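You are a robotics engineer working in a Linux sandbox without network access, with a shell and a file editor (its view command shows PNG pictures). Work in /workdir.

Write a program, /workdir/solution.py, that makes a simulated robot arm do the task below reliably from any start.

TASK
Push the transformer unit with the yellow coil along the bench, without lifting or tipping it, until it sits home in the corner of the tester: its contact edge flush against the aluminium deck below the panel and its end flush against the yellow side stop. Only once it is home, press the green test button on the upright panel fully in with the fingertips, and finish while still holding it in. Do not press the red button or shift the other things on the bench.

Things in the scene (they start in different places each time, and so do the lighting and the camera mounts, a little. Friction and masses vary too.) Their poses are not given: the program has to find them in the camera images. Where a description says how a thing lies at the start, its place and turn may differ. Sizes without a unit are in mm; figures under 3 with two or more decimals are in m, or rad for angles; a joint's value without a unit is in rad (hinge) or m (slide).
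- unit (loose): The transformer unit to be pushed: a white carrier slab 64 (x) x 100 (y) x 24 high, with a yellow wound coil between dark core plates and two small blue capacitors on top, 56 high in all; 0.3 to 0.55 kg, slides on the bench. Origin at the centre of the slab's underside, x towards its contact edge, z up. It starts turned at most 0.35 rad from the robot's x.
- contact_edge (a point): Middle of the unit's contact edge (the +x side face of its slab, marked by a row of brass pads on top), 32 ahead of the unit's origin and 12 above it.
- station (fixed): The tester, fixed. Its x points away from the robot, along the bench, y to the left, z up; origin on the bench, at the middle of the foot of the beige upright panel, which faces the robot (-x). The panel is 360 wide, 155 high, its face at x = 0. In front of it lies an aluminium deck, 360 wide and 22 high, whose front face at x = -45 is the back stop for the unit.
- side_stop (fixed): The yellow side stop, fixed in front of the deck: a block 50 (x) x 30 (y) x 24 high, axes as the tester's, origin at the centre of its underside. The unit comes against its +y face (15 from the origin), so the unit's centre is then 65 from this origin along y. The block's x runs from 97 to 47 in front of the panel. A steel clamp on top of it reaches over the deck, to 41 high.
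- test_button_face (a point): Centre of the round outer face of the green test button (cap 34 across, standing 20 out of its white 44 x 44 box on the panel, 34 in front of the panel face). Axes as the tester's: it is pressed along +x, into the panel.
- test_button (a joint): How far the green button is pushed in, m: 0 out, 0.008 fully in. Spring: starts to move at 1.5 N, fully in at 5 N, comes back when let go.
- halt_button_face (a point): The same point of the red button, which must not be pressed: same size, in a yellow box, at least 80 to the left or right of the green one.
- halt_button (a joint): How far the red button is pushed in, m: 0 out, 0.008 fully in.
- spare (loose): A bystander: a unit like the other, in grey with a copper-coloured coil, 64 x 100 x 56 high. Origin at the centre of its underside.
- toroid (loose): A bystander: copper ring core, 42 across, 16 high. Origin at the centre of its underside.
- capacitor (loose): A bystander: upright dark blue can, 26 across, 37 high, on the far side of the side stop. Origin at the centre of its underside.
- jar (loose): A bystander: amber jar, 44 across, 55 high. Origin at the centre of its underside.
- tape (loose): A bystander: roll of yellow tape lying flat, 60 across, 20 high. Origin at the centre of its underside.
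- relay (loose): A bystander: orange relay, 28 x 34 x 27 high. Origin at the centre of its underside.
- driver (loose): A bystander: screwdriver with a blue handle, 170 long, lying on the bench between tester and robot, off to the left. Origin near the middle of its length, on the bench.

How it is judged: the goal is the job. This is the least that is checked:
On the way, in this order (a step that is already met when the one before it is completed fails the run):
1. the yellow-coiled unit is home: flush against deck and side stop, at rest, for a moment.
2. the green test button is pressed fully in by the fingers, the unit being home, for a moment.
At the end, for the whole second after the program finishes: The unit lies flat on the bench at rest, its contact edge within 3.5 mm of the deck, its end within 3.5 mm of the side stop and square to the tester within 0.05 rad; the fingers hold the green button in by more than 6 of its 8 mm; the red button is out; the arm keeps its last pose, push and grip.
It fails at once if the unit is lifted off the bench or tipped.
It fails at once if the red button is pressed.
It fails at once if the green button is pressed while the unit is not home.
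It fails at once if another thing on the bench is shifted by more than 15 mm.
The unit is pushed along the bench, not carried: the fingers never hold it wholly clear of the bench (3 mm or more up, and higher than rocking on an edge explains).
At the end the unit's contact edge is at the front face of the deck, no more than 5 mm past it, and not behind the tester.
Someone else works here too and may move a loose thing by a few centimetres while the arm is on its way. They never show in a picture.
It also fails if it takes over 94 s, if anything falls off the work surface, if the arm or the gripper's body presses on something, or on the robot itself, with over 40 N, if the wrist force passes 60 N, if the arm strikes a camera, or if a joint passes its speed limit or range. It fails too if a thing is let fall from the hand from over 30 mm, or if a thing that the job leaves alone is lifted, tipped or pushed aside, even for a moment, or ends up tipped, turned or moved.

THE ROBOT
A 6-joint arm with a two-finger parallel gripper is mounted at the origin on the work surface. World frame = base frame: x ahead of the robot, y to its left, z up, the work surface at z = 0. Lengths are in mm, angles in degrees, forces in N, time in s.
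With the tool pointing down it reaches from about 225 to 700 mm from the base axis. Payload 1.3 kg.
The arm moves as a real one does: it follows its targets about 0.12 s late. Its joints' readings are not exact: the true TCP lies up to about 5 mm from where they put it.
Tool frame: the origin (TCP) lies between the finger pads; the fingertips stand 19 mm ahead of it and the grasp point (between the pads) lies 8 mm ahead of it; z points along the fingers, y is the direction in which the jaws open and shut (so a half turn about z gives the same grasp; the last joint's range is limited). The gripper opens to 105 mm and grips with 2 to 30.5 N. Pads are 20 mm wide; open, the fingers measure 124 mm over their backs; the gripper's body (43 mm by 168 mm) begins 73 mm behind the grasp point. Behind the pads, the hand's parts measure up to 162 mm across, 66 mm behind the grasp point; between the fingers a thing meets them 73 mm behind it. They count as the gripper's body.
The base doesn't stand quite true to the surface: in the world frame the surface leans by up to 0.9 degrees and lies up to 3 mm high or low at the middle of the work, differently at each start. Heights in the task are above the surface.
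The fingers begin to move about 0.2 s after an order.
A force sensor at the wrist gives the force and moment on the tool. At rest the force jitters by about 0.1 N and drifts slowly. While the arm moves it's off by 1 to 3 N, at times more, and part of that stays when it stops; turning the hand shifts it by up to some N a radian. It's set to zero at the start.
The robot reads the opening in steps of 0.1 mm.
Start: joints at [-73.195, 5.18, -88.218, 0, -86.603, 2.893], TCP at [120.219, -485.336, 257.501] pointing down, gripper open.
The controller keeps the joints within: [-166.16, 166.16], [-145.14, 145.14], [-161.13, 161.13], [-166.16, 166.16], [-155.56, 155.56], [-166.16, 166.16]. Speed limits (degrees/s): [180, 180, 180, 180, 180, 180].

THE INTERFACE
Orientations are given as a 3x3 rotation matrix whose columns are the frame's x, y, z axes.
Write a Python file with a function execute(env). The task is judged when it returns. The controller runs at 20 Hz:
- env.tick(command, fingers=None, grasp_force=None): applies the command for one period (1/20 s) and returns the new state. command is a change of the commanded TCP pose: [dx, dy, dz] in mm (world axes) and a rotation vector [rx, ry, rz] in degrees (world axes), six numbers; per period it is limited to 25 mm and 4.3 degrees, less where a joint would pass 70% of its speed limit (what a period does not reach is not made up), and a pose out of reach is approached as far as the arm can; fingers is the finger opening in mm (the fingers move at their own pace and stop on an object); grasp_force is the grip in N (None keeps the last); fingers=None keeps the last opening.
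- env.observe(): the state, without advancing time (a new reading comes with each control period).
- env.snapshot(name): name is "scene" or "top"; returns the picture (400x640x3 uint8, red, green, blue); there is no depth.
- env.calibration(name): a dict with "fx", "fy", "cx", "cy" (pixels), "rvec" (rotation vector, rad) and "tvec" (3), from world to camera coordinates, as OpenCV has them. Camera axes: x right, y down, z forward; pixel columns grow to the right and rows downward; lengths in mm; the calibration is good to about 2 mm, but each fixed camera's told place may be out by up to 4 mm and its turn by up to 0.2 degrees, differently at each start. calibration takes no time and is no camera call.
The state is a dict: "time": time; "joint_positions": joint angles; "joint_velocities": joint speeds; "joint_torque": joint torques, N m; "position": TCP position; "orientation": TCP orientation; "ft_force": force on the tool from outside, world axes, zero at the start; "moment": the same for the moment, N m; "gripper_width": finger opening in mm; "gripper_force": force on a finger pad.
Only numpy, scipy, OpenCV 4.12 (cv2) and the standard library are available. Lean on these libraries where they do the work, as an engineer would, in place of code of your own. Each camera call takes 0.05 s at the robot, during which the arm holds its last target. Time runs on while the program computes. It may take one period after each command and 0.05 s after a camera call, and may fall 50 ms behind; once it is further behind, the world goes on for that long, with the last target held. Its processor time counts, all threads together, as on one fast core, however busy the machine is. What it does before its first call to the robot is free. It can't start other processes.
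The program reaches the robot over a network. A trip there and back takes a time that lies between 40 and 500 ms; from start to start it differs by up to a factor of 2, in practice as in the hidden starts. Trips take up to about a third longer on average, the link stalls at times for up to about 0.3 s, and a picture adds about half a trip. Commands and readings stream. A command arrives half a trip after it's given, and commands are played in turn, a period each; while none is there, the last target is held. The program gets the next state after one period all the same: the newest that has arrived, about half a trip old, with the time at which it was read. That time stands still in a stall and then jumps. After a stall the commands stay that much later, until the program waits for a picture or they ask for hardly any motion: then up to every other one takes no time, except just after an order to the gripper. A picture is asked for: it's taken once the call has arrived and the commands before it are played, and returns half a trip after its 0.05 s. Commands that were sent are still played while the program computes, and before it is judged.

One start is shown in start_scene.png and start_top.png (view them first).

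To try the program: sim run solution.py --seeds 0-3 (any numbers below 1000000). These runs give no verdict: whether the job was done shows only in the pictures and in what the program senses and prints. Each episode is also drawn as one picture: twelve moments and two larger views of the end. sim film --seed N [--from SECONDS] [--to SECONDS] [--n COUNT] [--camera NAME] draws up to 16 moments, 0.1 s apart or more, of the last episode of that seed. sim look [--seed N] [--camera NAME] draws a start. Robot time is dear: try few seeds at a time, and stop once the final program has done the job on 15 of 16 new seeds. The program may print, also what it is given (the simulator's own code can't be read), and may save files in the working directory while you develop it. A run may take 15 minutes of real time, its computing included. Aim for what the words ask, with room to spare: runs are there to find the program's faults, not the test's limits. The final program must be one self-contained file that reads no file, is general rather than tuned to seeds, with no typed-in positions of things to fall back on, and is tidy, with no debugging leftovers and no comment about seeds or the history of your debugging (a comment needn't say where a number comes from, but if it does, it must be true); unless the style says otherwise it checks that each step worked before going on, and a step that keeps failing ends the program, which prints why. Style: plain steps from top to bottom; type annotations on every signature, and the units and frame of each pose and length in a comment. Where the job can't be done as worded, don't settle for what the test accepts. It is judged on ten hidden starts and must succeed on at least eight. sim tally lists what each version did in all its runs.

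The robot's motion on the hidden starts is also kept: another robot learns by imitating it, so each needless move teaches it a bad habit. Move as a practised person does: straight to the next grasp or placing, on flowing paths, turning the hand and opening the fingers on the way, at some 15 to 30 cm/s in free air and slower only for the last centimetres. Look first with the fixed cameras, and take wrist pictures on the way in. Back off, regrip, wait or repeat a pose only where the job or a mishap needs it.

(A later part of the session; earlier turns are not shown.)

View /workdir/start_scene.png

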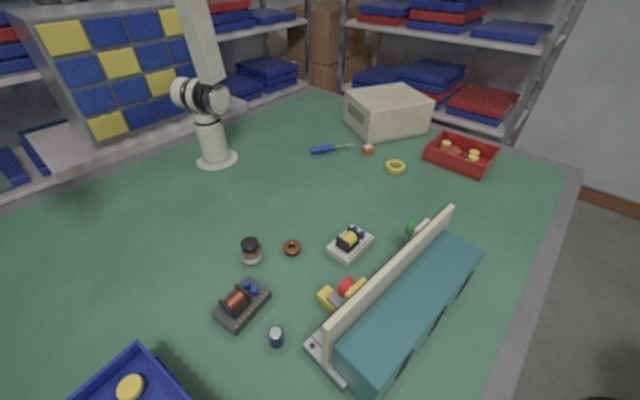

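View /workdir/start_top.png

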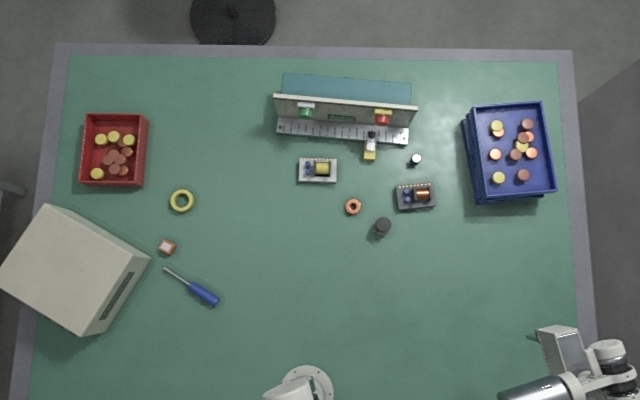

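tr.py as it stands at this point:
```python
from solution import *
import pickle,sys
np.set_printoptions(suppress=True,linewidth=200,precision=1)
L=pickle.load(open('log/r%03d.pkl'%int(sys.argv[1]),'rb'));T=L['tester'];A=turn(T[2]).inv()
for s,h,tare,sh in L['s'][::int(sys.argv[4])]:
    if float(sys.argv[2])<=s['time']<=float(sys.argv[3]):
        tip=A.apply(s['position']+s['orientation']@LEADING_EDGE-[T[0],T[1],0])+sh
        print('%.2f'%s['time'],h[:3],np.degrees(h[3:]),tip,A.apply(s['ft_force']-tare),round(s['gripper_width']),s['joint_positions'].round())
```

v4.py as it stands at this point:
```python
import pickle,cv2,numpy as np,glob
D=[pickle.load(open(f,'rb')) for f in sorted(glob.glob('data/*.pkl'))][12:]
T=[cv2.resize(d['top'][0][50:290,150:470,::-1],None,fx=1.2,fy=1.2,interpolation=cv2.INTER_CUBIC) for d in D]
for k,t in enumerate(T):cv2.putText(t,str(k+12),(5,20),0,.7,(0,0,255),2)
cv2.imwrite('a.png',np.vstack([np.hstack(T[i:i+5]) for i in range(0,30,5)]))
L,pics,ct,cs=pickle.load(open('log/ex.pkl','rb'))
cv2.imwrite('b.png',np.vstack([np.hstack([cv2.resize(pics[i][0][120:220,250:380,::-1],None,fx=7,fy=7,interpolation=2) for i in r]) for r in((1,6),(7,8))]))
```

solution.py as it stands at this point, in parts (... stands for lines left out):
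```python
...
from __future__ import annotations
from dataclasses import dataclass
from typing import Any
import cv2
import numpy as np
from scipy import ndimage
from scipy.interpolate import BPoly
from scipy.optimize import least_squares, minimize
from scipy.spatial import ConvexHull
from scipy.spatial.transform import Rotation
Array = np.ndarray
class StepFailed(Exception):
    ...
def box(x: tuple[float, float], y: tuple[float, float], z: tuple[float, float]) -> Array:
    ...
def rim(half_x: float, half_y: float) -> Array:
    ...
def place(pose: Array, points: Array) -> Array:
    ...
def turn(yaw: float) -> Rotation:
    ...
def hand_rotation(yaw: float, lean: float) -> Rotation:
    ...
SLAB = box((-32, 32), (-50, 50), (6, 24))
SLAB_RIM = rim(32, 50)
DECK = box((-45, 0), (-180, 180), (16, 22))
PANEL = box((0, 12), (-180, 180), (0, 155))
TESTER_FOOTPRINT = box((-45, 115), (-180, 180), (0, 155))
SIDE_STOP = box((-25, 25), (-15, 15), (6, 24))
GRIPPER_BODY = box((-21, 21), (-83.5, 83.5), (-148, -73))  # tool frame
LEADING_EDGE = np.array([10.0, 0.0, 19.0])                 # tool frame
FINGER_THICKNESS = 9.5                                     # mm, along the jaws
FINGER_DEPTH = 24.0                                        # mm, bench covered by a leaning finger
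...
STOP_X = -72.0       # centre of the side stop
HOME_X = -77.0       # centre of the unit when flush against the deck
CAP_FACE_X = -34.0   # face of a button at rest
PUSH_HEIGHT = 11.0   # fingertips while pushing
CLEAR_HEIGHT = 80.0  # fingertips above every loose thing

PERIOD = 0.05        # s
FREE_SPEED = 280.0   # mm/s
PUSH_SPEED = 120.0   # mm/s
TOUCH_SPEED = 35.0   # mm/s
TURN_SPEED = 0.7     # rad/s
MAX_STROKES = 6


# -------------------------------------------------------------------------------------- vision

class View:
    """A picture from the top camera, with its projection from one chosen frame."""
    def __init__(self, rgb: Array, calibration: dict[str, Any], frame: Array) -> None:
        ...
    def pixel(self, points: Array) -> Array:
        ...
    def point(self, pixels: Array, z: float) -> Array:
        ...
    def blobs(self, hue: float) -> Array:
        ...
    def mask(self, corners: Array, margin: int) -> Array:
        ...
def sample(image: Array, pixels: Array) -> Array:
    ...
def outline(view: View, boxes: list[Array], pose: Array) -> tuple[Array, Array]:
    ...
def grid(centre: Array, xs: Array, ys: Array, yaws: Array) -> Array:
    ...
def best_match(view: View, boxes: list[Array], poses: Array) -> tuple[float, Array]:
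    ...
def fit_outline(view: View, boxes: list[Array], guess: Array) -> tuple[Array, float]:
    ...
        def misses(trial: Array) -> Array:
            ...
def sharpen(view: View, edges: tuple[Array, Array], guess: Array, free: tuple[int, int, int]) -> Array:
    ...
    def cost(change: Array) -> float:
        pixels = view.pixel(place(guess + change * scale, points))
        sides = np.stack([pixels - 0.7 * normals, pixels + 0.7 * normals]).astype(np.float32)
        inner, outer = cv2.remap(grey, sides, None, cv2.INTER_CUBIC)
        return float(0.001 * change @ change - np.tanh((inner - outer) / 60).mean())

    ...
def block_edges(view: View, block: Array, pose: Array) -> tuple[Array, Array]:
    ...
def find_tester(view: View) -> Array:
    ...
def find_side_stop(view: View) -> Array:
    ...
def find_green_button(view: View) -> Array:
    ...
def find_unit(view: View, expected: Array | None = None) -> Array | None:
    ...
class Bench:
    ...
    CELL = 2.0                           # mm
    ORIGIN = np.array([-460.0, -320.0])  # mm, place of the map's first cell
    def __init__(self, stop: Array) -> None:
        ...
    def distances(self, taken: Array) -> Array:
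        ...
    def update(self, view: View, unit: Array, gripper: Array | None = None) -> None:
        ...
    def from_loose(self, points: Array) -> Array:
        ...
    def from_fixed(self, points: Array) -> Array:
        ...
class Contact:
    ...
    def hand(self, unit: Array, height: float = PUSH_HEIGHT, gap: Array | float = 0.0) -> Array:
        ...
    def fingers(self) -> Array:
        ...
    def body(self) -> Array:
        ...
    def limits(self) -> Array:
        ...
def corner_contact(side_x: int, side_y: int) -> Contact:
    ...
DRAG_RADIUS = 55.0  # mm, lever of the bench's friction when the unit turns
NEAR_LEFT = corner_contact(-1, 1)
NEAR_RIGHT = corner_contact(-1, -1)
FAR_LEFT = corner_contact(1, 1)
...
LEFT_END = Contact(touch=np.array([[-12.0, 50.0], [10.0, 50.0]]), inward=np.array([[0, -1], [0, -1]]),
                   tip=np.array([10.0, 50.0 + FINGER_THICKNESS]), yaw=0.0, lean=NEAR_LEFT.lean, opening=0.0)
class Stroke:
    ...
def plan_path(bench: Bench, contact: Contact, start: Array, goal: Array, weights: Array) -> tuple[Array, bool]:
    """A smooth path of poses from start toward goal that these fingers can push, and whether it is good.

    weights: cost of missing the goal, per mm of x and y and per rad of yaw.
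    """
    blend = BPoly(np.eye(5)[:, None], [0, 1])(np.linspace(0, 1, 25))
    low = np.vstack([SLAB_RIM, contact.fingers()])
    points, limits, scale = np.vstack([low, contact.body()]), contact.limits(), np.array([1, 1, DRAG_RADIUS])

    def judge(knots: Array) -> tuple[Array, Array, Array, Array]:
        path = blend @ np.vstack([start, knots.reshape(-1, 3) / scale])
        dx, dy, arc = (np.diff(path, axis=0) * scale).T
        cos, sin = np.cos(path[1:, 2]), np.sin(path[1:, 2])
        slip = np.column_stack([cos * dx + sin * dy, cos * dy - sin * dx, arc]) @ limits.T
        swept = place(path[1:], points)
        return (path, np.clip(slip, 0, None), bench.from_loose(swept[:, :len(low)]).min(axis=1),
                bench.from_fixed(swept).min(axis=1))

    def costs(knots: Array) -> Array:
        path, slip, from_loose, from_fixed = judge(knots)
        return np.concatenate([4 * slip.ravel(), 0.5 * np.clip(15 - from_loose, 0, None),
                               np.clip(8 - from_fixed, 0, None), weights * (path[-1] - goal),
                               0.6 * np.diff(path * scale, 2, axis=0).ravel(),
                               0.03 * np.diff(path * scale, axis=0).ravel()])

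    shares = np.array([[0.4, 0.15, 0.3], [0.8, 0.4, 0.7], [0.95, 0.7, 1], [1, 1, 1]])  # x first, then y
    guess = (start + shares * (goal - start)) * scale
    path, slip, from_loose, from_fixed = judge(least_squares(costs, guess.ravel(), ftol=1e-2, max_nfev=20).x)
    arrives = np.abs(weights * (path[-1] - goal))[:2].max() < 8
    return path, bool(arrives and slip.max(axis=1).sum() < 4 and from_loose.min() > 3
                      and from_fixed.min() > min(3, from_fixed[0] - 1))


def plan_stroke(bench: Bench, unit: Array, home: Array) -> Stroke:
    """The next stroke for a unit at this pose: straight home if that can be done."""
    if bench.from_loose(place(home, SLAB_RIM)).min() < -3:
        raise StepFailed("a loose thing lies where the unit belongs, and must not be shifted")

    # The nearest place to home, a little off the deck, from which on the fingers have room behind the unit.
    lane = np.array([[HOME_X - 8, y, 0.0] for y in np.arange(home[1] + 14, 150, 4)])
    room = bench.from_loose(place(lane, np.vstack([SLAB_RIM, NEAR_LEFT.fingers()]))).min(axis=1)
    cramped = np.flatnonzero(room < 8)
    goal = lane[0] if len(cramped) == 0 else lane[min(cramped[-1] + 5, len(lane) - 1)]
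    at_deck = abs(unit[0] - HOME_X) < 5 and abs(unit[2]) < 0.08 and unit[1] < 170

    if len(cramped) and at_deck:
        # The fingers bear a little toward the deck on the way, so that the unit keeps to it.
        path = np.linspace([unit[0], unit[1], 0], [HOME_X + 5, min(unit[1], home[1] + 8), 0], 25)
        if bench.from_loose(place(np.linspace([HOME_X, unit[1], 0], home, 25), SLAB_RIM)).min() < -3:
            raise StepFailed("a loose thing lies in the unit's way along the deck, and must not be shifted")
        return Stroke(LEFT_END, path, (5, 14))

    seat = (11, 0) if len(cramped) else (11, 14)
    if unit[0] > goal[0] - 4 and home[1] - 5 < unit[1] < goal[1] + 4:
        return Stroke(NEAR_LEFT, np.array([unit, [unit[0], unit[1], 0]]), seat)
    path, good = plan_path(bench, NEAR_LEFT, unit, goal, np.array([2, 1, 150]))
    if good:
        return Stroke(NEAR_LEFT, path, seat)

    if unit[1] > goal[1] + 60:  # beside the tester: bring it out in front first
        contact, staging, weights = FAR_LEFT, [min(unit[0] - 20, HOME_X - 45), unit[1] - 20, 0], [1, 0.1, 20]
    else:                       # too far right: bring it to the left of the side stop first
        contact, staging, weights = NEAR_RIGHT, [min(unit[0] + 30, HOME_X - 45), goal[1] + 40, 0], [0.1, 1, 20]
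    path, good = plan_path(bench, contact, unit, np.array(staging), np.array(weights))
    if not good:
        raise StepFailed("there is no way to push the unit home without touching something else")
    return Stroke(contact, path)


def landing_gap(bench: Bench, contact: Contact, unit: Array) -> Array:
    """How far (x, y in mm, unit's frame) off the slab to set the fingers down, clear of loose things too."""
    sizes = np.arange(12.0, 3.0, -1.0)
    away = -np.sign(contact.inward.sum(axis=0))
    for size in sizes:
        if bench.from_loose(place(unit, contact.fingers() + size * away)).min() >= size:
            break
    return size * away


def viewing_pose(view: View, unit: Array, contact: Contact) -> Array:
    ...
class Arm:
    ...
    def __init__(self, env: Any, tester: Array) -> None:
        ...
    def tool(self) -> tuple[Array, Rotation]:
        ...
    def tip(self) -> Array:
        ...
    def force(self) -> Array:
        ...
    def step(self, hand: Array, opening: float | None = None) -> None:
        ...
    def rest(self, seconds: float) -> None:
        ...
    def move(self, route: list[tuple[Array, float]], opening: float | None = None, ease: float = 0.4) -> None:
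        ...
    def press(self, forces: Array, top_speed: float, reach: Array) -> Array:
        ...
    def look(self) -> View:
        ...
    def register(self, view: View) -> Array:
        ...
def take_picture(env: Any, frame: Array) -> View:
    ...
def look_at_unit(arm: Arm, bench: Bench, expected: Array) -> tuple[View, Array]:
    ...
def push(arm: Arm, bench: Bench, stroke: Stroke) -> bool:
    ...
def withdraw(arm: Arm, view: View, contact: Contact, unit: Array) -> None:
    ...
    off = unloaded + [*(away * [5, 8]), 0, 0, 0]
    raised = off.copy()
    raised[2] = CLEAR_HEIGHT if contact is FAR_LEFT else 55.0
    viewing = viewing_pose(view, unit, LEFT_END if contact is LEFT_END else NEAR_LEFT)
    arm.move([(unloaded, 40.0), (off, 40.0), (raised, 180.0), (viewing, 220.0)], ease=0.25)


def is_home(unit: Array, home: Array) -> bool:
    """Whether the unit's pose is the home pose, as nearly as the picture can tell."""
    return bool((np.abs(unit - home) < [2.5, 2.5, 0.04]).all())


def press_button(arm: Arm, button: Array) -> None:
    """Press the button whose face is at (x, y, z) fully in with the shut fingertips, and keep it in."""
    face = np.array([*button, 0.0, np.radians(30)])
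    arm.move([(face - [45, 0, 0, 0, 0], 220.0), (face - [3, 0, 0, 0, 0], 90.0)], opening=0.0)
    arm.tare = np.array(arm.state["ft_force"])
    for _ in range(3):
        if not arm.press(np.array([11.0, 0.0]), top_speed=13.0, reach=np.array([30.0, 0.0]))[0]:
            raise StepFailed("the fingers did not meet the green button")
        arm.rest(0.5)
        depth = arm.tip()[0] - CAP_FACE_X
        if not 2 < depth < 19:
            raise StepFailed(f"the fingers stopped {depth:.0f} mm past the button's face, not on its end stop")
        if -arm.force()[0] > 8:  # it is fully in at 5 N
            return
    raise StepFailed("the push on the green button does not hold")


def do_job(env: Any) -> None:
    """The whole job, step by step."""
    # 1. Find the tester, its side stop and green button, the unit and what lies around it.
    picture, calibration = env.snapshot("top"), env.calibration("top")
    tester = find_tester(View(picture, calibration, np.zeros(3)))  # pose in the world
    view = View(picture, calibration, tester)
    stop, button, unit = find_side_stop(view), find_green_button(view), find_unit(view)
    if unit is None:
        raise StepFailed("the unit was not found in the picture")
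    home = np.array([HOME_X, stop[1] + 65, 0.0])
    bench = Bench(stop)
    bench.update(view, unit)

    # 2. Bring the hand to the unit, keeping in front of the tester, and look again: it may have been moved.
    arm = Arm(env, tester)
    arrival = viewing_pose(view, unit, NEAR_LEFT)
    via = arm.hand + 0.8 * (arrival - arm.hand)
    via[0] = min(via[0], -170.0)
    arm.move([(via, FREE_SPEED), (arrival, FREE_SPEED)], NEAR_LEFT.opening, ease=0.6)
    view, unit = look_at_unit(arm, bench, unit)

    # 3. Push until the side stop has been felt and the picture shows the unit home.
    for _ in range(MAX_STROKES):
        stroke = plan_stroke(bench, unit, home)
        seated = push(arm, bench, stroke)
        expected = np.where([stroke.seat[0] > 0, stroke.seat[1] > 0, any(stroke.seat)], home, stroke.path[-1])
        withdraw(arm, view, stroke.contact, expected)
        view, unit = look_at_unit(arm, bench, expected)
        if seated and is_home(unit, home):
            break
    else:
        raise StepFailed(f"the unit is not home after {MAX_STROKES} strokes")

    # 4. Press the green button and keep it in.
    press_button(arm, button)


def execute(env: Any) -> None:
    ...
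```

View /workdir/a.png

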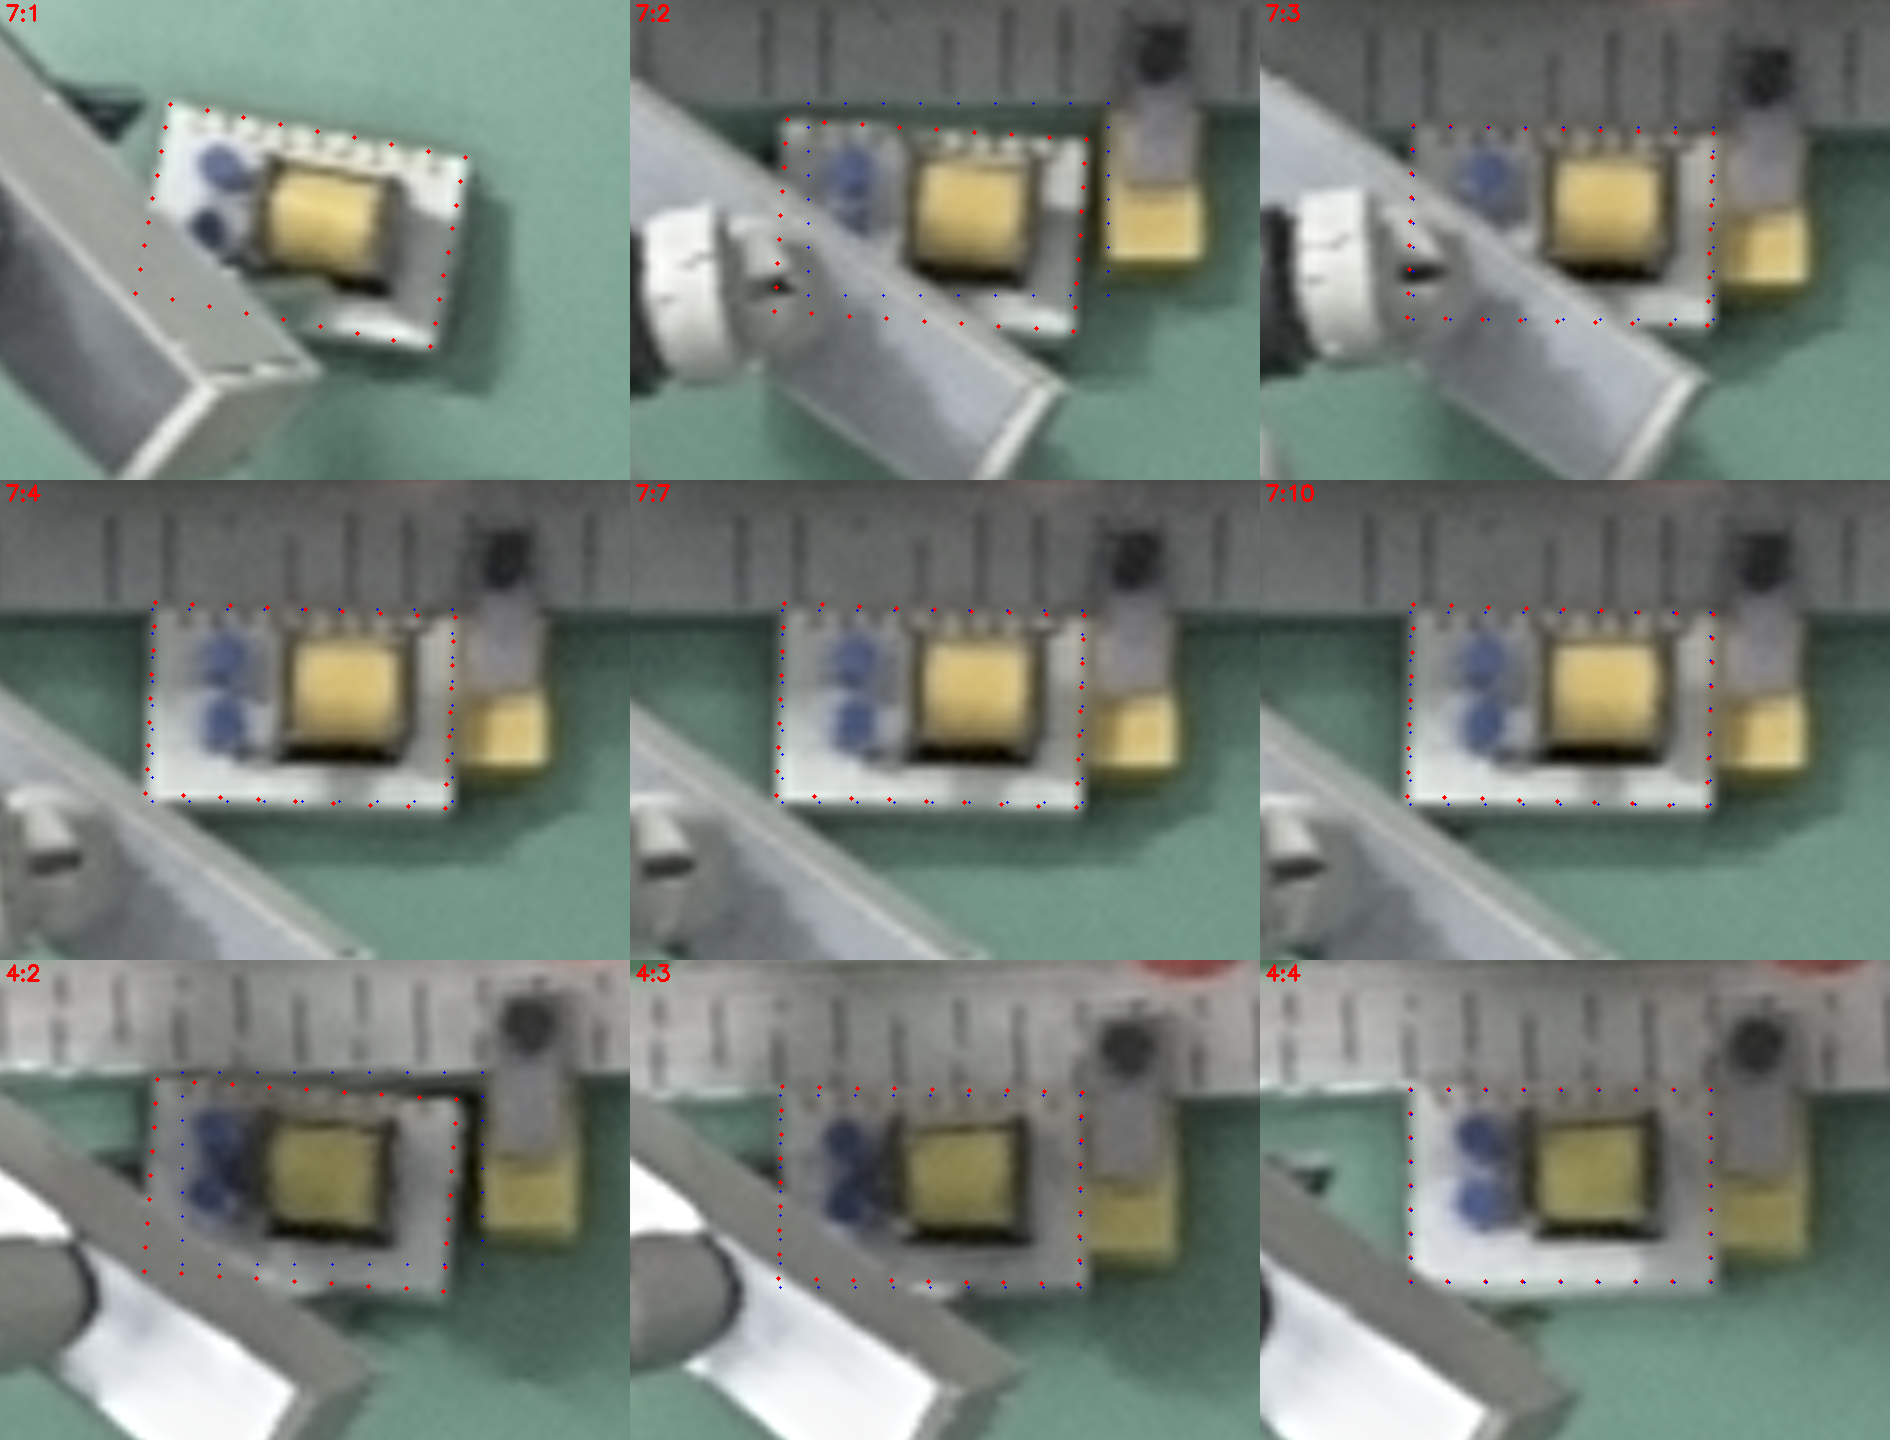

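```bash
cd /workdir; cat > t11.py <<'E'
import pickle,glob,numpy as np
np.set_printoptions(suppress=True,linewidth=250,precision=1)
src=open('solution.py').read()
old="np.tanh((inner - outer) / 60).mean()"
Ls={k:pickle.load(open('log/r%03d.pkl'%k,'rb')) for k in range(1,8)}
for name,new,d in(('old',old,.7),('clip',"np.tanh(np.clip(inner - outer,0,None) / 60).mean()",.7),('sq',"np.tanh((np.clip(inner - outer,0,None) / 50)**2).mean()",.7),('sq.5',"np.tanh((np.clip(inner - outer,0,None) / 40)**2).mean()",.5),('abs',"np.tanh(((inner - outer) / 50)**2).mean()",.7),('pure',"((np.clip(inner - outer,0,None) / 50)**2).mean()",.6)):
    import types,sys;M=types.ModuleType('M');sys.modules['M']=M;exec(src.replace(old,new).replace('0.7 * normals','%f * normals'%d),M.__dict__)
    o=[]
    for k,idx in((1,(2,3)),(2,(3,)),(3,(2,3)),(4,(4,)),(5,(4,7)),(6,(4,7)),(7,(4,7,10))):
        L=Ls[k];T=M.find_tester(M.View(L['pics'][0][0],L['cal'],np.zeros(3)));st=M.find_side_stop(M.View(L['pics'][0][0],L['cal'],T));h=np.array([-77,st[1]+65,0])
        for i in idx: o.append((M.find_unit(M.View(L['pics'][i][0],L['cal'],T),h)-h)*[1,1,100])
    print(name);print(np.array(o).T)
E
python3 t11.py; cat > t12.py <<'E'
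from solution import *
import solution as S,pickle
np.set_printoptions(suppress=True,linewidth=250,precision=2)
d=pickle.load(open('data/023.pkl','rb'));s=find_tester(View(d['top'][0],d['cal_top'],np.zeros(3)));v=View(d['top'][0],d['cal_top'],s);st=find_side_stop(v);u=find_unit(v);B=Bench(st);B.update(v,u)
pp=S.plan_path
def f(b,c,s,g,w):
    p,ok=pp(b,c,s,g,w);print(s,g,ok);print(p[::4]);return p,ok
S.plan_path=f
plan_stroke(B,u,np.array([-77,st[1]+65,0]))
E
python3 t12.py 2>&1 | head -30
```

```text
old
[[-1.2 -2.4 -4.7 -0.9 -2.2  0.3 -1.5  1.1 -1.  -0.1 -0.1  0.4  0.9]
 [33.2  0.4  0.1 44.2  1.6  0.4 46.2 -0.4 32.8 -0.1  0.6  0.5  0.1]
 [-0.4  2.5  0.9 -2.1  3.9 -0.2 -3.8 -1.  -0.3 -2.2 -5.  -4.1 -3.4]]
clip
[[-0.5 -2.2 -4.6 -0.9 -2.2  0.3 -1.5  1.2 -0.4  0.7 -0.3  0.2  1. ]
 [33.   0.5  0.1 44.1  1.5  0.3 46.1 -0.6 32.7 -0.   0.3  0.4  0.1]
 [-1.2  2.9  0.9 -1.9  3.9  0.5 -3.8 -1.5 -1.  -1.3 -4.7 -3.9 -3.1]]
sq
[[-0.3 -1.7 -4.4 -1.2 -2.7  0.1 -1.9  0.2 -0.   1.2  5.2  2.   0.1]
 [33.4  0.7 -0.2 44.2  1.4  0.2 46.  -0.6 33.2  0.2  0.1  0.4 -0.1]
 [-0.8  4.2  0.6 -2.5  3.7 -0.4 -3.8 -0.7 -0.3 -1.3 -3.9  0.1 -3.6]]
sq.5
[[-0.  -1.7 -4.3 -1.2 -2.7  0.2 -1.7  0.1  0.   1.3  5.1  5.   5.2]
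 [33.3  0.6  0.  44.3  1.6  0.2 46.1 -0.6 33.1  0.1  0.8  0.7  0.4]
 [-0.1  3.7  0.8 -3.   3.6 -0.1 -3.6 -1.  -0.3 -1.3 -4.  -3.  -2.2]]
abs
[[-0.3 -1.7 -4.4 -1.1 -2.6  0.  -1.8  0.3 -0.   1.8  6.2  2.1 -1. ]
 [33.2  0.5 -0.1 44.2  1.5  0.2 46.  -0.5 33.  -0.1  0.   0.4 -0.4]
 [-0.8  4.1  0.6 -2.2  3.5 -0.3 -3.8 -0.7 -0.2 -1.1 -4.1  0.4 -1.6]]
pure
[[ 0.3 -1.5 -4.3 -1.4  3.2  0.5 -1.6 -0.4  0.4  1.6  5.5  5.8  6. ]
 [33.8  0.7  0.4 45.4  2.4  0.7 46.7  0.1 33.5  0.3  1.7  1.9  1.3]
 [-1.1  3.9 -0.  -3.3  4.8  0.2 -3.1 -0.2 -0.8 -1.3 -4.6 -2.5 -2.7]]
[-230.73  -36.38    0.08] [-85.   149.82   0.  ] False
[[-230.73  -36.38    0.08]
 [-206.83  -70.06    0.57]
 [-187.27  -43.32    0.7 ]
 [-165.53   15.      0.66]
 [-139.15   79.13    0.55]
 [-109.78  126.33    0.38]
 [ -83.15  136.95    0.07]]
[-230.73  -36.38    0.08] [-200.73  189.82    0.  ] False
[[-230.73  -36.38    0.08]
 [-228.4    -5.9     0.06]
 [-226.59   25.32    0.05]
 [-225.57   59.76    0.04]
 [-225.09   98.4     0.03]
 [-224.41  140.65    0.01]
 [-222.28  184.38    0.  ]]
Traceback (most recent call last):
  File "/workdir/t12.py", line 9, in <module>
    plan_stroke(B,u,np.array([-77,st[1]+65,0]))
    ~~~~~~~~~~~^^^^^^^^^^^^^^^^^^^^^^^^^^^^^^^^
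  File "/workdir/solution.py", line 479, in plan_stroke
    raise StepFailed("there is no way to push the unit home without touching something else")
solution.StepFailed: there is no way to push the unit home without touching something else
```

```bash
cd /workdir; sed -i 's/np.tanh((inner - outer) \/ 60).mean()/np.tanh(np.clip(inner - outer, 0, None) \/ 60).mean()/' solution.py; cat > t13.py <<'E'
from solution import *
import pickle,glob
for k,f in enumerate(sorted(glob.glob('data/*.pkl'))):
    d=pickle.load(open(f,'rb'));s=find_tester(View(d['top'][0],d['cal_top'],np.zeros(3)));v=View(d['top'][0],d['cal_top'],s);st=find_side_stop(v);u=find_unit(v);B=Bench(st);B.update(v,u)
    lab,n=ndimage.label(B.loose)
    for i in range(1,n+1):
        m=lab==i;c=B.cells[m].mean(0)
        if m.sum()<100 and c[0]>-330 and -150<c[1]<430:
            px=v.pixel(np.r_[c,16]).round().astype(int);print(k,c.round(),m.sum(),v.rgb[px[1],px[0]].round(),v.greenness[px[1],px[0]].round(3))
E
python3 t13.py
```

```text
3 [-272.  -72.] 1 [131. 142. 135.] 0.074
4 [198. 110.] 3 [138. 151. 150.] 0.08
4 [198. 129.] 2 [137. 149. 148.] 0.075
4 [198. 149.] 4 [142. 152. 153.] 0.064
4 [198. 169.] 4 [142. 151. 153.] 0.058
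4 [198. 188.] 3 [146. 155. 157.] 0.054
6 [198. 104.] 23 [120. 132. 129.] 0.085
9 [ 198. -147.] 2 [141. 143. 143.] 0.014
9 [ 198. -113.] 2 [142. 145. 145.] 0.015
9 [198. -79.] 4 [144. 148. 147.] 0.024
9 [198. -45.] 4 [141. 146. 144.] 0.028
9 [198.  -9.] 4 [144. 150. 148.] 0.039
9 [198.  24.] 5 [138. 146. 143.] 0.051
9 [198.  59.] 6 [139. 149. 145.] 0.065
9 [198.  93.] 6 [135. 150. 143.] 0.089
10 [ 198. -124.] 3 [122. 135. 134.] 0.089
16 [198. -95.] 16 [128. 141. 140.] 0.084
16 [198. -14.] 17 [131. 142. 142.] 0.073
16 [198.  67.] 18 [142. 152. 153.] 0.058
16 [198. 148.] 19 [138. 146. 148.] 0.051
17 [198. 348.] 3 [125. 138. 135.] 0.09
17 [198. 375.] 4 [125. 138. 134.] 0.083
17 [198. 405.] 8 [122. 134. 131.] 0.084
20 [198. 259.] 4 [166. 174. 178.] 0.044
21 [ 198. -133.] 4 [147. 155. 156.] 0.052
21 [ 198. -106.] 5 [150. 158. 159.] 0.045
21 [198. -79.] 4 [155. 162. 164.] 0.037
21 [198. -52.] 5 [151. 157. 159.] 0.036
21 [198. -25.] 4 [151. 156. 158.] 0.031
21 [198.   1.] 4 [154. 159. 161.] 0.03
21 [198.  29.] 4 [156. 162. 164.] 0.031
21 [198.  55.] 4 [160. 165. 167.] 0.028
21 [198.  82.] 3 [161. 166. 169.] 0.028
21 [198. 109.] 4 [159. 165. 167.] 0.033
21 [198. 190.] 3 [167. 172. 174.] 0.026
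32 [-288.  353.] 36 [150. 163. 160.] 0.078
32 [-249.  427.] 71 [125. 137. 133.] 0.085
34 [198. 375.] 26 [116. 126. 124.] 0.075
```

```bash
cd /workdir; python3 - <<'E'
s=open('solution.py').read()
def rep(a,b):
    global s
    assert s.count(a)==1,a
    s=s.replace(a,b)
def between(a,b,new):
    global s
    i,j=s.index(a),s.index(b);s=s[:i]+new+s[j:]
rep("""    return path, bool(arrives and slip.max(axis=1).sum() < 4 and from_loose.min() > 3
                      and from_fixed.min() > min(3, from_fixed[0] - 1))""","""    keeps_clear = from_loose.min() > min(6, from_loose[0] - 1) and from_fixed.min() > min(3, from_fixed[0] - 1)
    return path, bool(arrives and keeps_clear and slip.max(axis=1).sum() < 4)""")
between("def plan_stroke","def landing_gap",'''def check_free(bench: Bench, poses: Array) -> None:
    """Give up if the unit cannot take these poses without shifting a loose thing."""
    if bench.from_loose(place(poses, SLAB_RIM)).min() < -5:  # blur makes things some mm too large on the map
        raise StepFailed("a loose thing lies where the unit has to go, and it must not be shifted")


def plan_at_deck(bench: Bench, unit: Array, home: Array) -> Stroke:
    """The next stroke for a unit at this pose, which is already at the deck or nearly."""
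    far = unit[1] > home[1] + 18
    room = bench.from_loose(place(np.array([unit, unit if far else home]), NEAR_LEFT.fingers())).min() > 5
    if room and not (far and unit[0] > HOME_X - 4):
        return Stroke(NEAR_LEFT, np.array([unit, unit * [1, 1, 0]]), (DECK_FORCE, 0 if far else STOP_FORCE))
    check_free(bench, np.linspace([HOME_X, unit[1], 0], home, 25))
    # The fingers bear a little toward the deck on the way, so that the unit keeps to it.
    path = np.linspace(unit * [1, 1, 0], [HOME_X + 4, min(unit[1], home[1] + 8), 0], 25)
    return Stroke(LEFT_END, path, (DECK_FORCE / 2, STOP_FORCE))


def plan_stroke(bench: Bench, unit: Array, home: Array) -> Stroke:
    """The next stroke for a unit at this pose: straight home if that can be done."""
    check_free(bench, home)
    if unit[0] > HOME_X - 12 and home[1] - 5 < unit[1] < 170 and abs(unit[2]) < 0.15:
        return plan_at_deck(bench, unit, home)

    # Aim just short of home or, if the fingers have no room behind the unit there, further along the deck.
    lane = np.array([[HOME_X - 8, y, 0.0] for y in np.arange(home[1] + 14, 160, 4)])
    room = bench.from_loose(place(lane, np.vstack([SLAB_RIM, NEAR_LEFT.fingers()]))).min(axis=1)
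    roomy = np.append(room[0] > 8, room[1:] > 15)
    goals = lane[roomy & ~np.append(False, roomy[:-1])] if roomy.any() else lane[[room.argmax()]]
    if roomy[0] and len(goals) == 1:
        goals = lane[[0, -10]]
    for goal in goals:
        path, good = plan_path(bench, NEAR_LEFT, unit, goal, np.array([2, 1, 150]))
        if good:
            return Stroke(NEAR_LEFT, path, (DECK_FORCE, STOP_FORCE if goal[1] == lane[0, 1] else 0))

    # Failing that, first bring the unit out in front of the tester, or further to the left.
    out = (FAR_LEFT, [min(unit[0] - 20, HOME_X - 45), unit[1] - 20, 0], [1, 0.1, 20])
    left = (NEAR_RIGHT, [min(unit[0] + 30, HOME_X - 45), max(unit[1], goals[0, 1]) + 40, 0], [0.1, 1, 20])
    for contact, goal, weights in (out, left) if unit[1] > goals[0, 1] + 60 else (left, out):
        path, good = plan_path(bench, contact, unit, np.array(goal), np.array(weights))
        if good:
            return Stroke(contact, path)
    raise StepFailed("there is no way to push the unit home without touching something else")


''')
rep("""    roomy = np.append(room[0] > 8, room[1:] > 15)
    goals = lane[roomy & ~np.append(False, roomy[:-1])] if roomy.any() else lane[[room.argmax()]]
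    if roomy[0] and len(goals) == 1:
        goals = lane[[0, -10]]
""","""    roomy = np.append(room[0] > 8, room[1:] > 15)
    goals = lane[roomy][::8] if roomy.any() else lane[[room.argmax()]]
""")
rep("MAX_STROKES = 6","DECK_FORCE = 11.0    # N, to seat the unit against the deck\nSTOP_FORCE = 14.0    # N, to seat it against the side stop\nMAX_STROKES = 6")
between("def is_home","def press_button",'''def is_home(unit: Array, home: Array, gap: float) -> bool:
    """Whether a unit at this pose is square and within gap (mm) of the deck and of the side stop."""
    x, y, yaw = unit - home
    return bool(-gap < x < 4 and -4 < y < gap and abs(yaw) < 0.05)


''')
rep("    for _ in range(MAX_STROKES):\n","    seatings = 0\n    for _ in range(MAX_STROKES):\n")
rep("        if seated and is_home(unit, home):","        seatings += seated\n        # A gap that outlasts a second seating is more likely the picture's error than a real one.\n        if seated and is_home(unit, home, gap=2.0 if seatings == 1 else 3.0):")
open('solution.py','w').write(s)
E
OMP_NUM_THREADS=1 python3 t6.py | sed 's/stop.* u / /'; cat > t14.py <<'E'
from solution import *
import pickle,glob
A=[];Z=[]
for k,f in enumerate(sorted(glob.glob('data/*.pkl'))):
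    d=pickle.load(open(f,'rb'));s=find_tester(View(d['top'][0],d['cal_top'],np.zeros(3)));v=View(d['top'][0],d['cal_top'],s);b=find_green_button(v);Z.append(b[2])
    w=View(d['scene'][0],d['cal_scene'],s);q,sh=fit_outline(w,[box((0,12),(-180,180),(150,155))],np.zeros(3))
    if k<12:
        c=w.pixel(b).astype(int);im=cv2.resize(d['scene'][0][c[1]-25:c[1]+25,c[0]-20:c[0]+30,::-1],None,fx=8,fy=8,interpolation=2)
        t=np.linspace(0,6.28,24);ring=np.c_[0*t-34,b[1]+17*np.cos(t),b[2]+17*np.sin(t)]
        for p in w.pixel(place(q,np.vstack([ring,[[x,b[1]+y,155] for x in(0,10) for y in range(-40,41,10)]]))): cv2.circle(im,tuple(((p-c+[20,25])*8+3.5).round().astype(int)),2,(0,0,255),-1)
        A.append(im)
print(np.mean(Z),np.std(Z),min(Z),max(Z));cv2.imwrite('b.png',np.vstack([np.hstack(A[i:i+4]) for i in(0,4,8)]))
E
python3 t14.py
```

View /workdir/b.png

```text
0 0.96  [-189.88   75.51    0.53] 1.00 0.25s NL[-85.     4.46   0.  ] cl36 gap12 0.01s
1 0.96  [-148.94  290.49    0.2 ] 1.00 0.21s NL[-85.   -10.47   0.  ] cl16 gap12 0.01s END[-73.   -36.48   0.  ] cl32 gap12 0.00s
2 0.96  [-256.59  253.31    0.32] 1.00 0.22s NL[-85.    23.06   0.  ] cl16 gap12 0.01s END[-73.   -14.94   0.  ] cl15 gap12 0.00s
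3 0.95  [-184.47  256.59   -0.19] 1.00 0.22s NL[-85.   -29.88  -0.  ] cl63 gap12 0.01s
4 0.96  [-117.26  302.24    0.12] 1.00 0.22s NL[-85.   -35.13   0.  ] cl43 gap12 0.01s
5 0.96  [-241.5   142.56   -0.03] 1.00 0.22s NL[-85.   -32.82  -0.  ] cl40 gap12 0.01s
6 0.97  [-92.42 247.04  -0.64] 1.00 0.22s NL[-85.   -16.58   0.  ] cl35 gap12 0.04s
7 0.92  [-123.23  283.88    0.29] 1.00 0.21s NL[-85.     0.03   0.  ] cl37 gap12 0.01s
8 0.97  [-150.83   34.25   -0.12] 1.00 0.21s NL[-85.   -34.29  -0.  ] cl67 gap12 0.01s
9 0.97  [-125.32   87.72   -0.27] 1.00 0.22s NL[-85.     4.49  -0.  ] cl142 gap12 0.01s
10 0.97  [-138.23  158.21   -0.15] 1.00 0.20s NL[-85.   -50.33  -0.  ] cl62 gap12 0.01s
11 0.97  [-222.41  357.6     0.31] 1.00 0.21s NL[-85.    72.05   0.  ] cl17 gap12 0.01s END[-73.    -1.96   0.  ] cl14 gap12 0.00s
12 0.95  [-157.48  198.59    0.7 ] 1.00 0.19s NL[-85.   -46.73  -0.  ] cl27 gap12 0.02s
13 0.94  [-143.88  318.13    0.31] 1.00 0.19s NL[-85.    25.36   0.  ] cl17 gap12 0.01s END[-73.   -56.65   0.  ] cl2 gap12 0.00s
14 0.92  [ 81.47 275.21   0.07] 1.00 0.21s FL[-121.99  255.28    0.  ] cl63 gap12 0.17s NL[-85.    13.39   0.  ] cl16 gap12 0.01s END[-73.   -28.62   0.  ] cl30 gap12 0.00s
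15 0.96  [ -5.28 303.46  -0.24] 1.00 0.23s FL[-122.    283.53   -0.  ] cl66 gap12 0.12s NL[-85.    82.97  -0.  ] cl17 gap12 0.01s END[-73.     0.96   0.  ] cl18 gap12 0.00s
16 0.97  [-132.69   96.03    0.28] 1.00 0.21s NL[-85.   -32.99   0.  ] cl118 gap12 0.01s
17 0.96  [-251.79  228.8     0.25] 1.00 0.23s NL[-85.   -59.96   0.  ] cl22 gap10 0.01s
18 0.96  [-204.37   -2.43   -0.34] 1.00 0.22s NL[-85.   -21.49  -0.  ] cl14 gap12 0.02s
19 0.96  [-129.02   23.77   -0.29] 1.00 0.23s NL[-85.   -11.78  -0.  ] cl94 gap12 0.02s
20 0.90  [-245.18  198.16   -0.02] 1.00 0.22s NL[-85.     7.98  -0.  ] cl25 gap11 0.01s
21 0.86  [-139.16   60.44   -0.26] 1.00 0.22s NL[-85.     7.52  -0.  ] cl104 gap12 0.01s
22 0.96  [-184.65  262.91    0.14] 1.00 0.23s a loose thing lies where the u
23 0.92  [-230.7   -36.38    0.08] 1.00 0.21s NL[-85.    -2.25  -0.  ] cl83 gap12 0.04s
24 0.97  [-189.57  155.15   -0.61] 1.00 0.24s NL[-85.   -20.55   0.  ] cl39 gap12 0.01s
25 0.96  [-215.59  159.13    0.49] 1.00 0.21s NL[-85.  -22.3   0. ] cl45 gap12 0.01s
26 0.91  [-124.96   97.52   -0.27] 1.00 0.20s NL[-85.    32.41  -0.  ] cl15 gap12 0.01s END[-73.   -53.59   0.  ] cl22 gap12 0.00s
27 0.89  [-225.48  -75.26   -0.64] 1.00 0.22s NR[-192.41   33.24   -0.  ] cl68 gap12 0.22s NL[-85.    -6.75  -0.  ] cl91 gap12 0.01s
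28 0.94  [-241.23  166.87    0.6 ] 1.00 0.20s NL[-85.   -38.63   0.  ] cl15 gap12 0.01s
29 0.94  [-216.02   16.51   -0.52] 1.00 0.20s NL[-85.   -59.41  -0.  ] cl20 gap12 0.01s
30 0.95  [-51.42 268.83   0.54] 1.00 0.17s FL[-122.09  225.      0.07] cl64 gap12 0.17s NL[-85.    -0.54   0.  ] cl79 gap12 0.01s
31 0.96  [-213.01   33.14   -0.38] 1.00 0.21s NL[-85.   -59.19  -0.  ] cl34 gap12 0.01s
32 0.96  [-129.53   70.33   -0.25] 1.00 0.21s NL[-85.    9.5  -0. ] cl67 gap12 0.01s
33 0.97  [-187.79  229.06   -0.15] 1.00 0.21s NL[-84.8  -33.86  -0.  ] cl11 gap12 0.01s
34 0.91  [-148.37  347.3    -0.26] 1.00 0.19s NL[-85.    -6.33  -0.  ] cl43 gap12 0.01s
35 0.97  [-170.6   210.19    0.1 ] 1.00 0.22s NL[-85.     2.74   0.  ] cl16 gap12 0.01s END[-73.   -67.27   0.  ] cl12 gap12 0.00s
36 0.91  [-130.46  111.52   -0.17] 1.00 0.21s NL[-85.   -24.43  -0.  ] cl61 gap12 0.01s
37 0.96  [ 40.37 302.21   0.26] 1.00 0.22s FL[-121.99  282.28    0.  ] cl33 gap12 0.08s NL[-85.   111.09   0.  ] cl18 gap11 0.01s END[-73.   -34.91   0.  ] cl15 gap12 0.00s
38 0.93  [ 21.51 275.43   0.25] 1.00 0.21s a loose thing lies where the u
39 0.92  [-151.29  105.56   -0.48] 1.00 0.20s NL[-85.    -7.35  -0.  ] cl16 gap12 0.01s END[-73.   -65.35   0.  ] cl14 gap12 0.00s
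40 0.96  [-142.78   34.2    -0.25] 1.00 0.21s NL[-85.     5.25   0.  ] cl64 gap12 0.01s
41 0.90  [-129.46  179.69   -0.12] 1.00 0.22s NL[-85.   -36.95  -0.  ] cl51 gap12 0.01s
129.01029037797358 2.603748180842702 124.69336839626526 136.29842331852495
```

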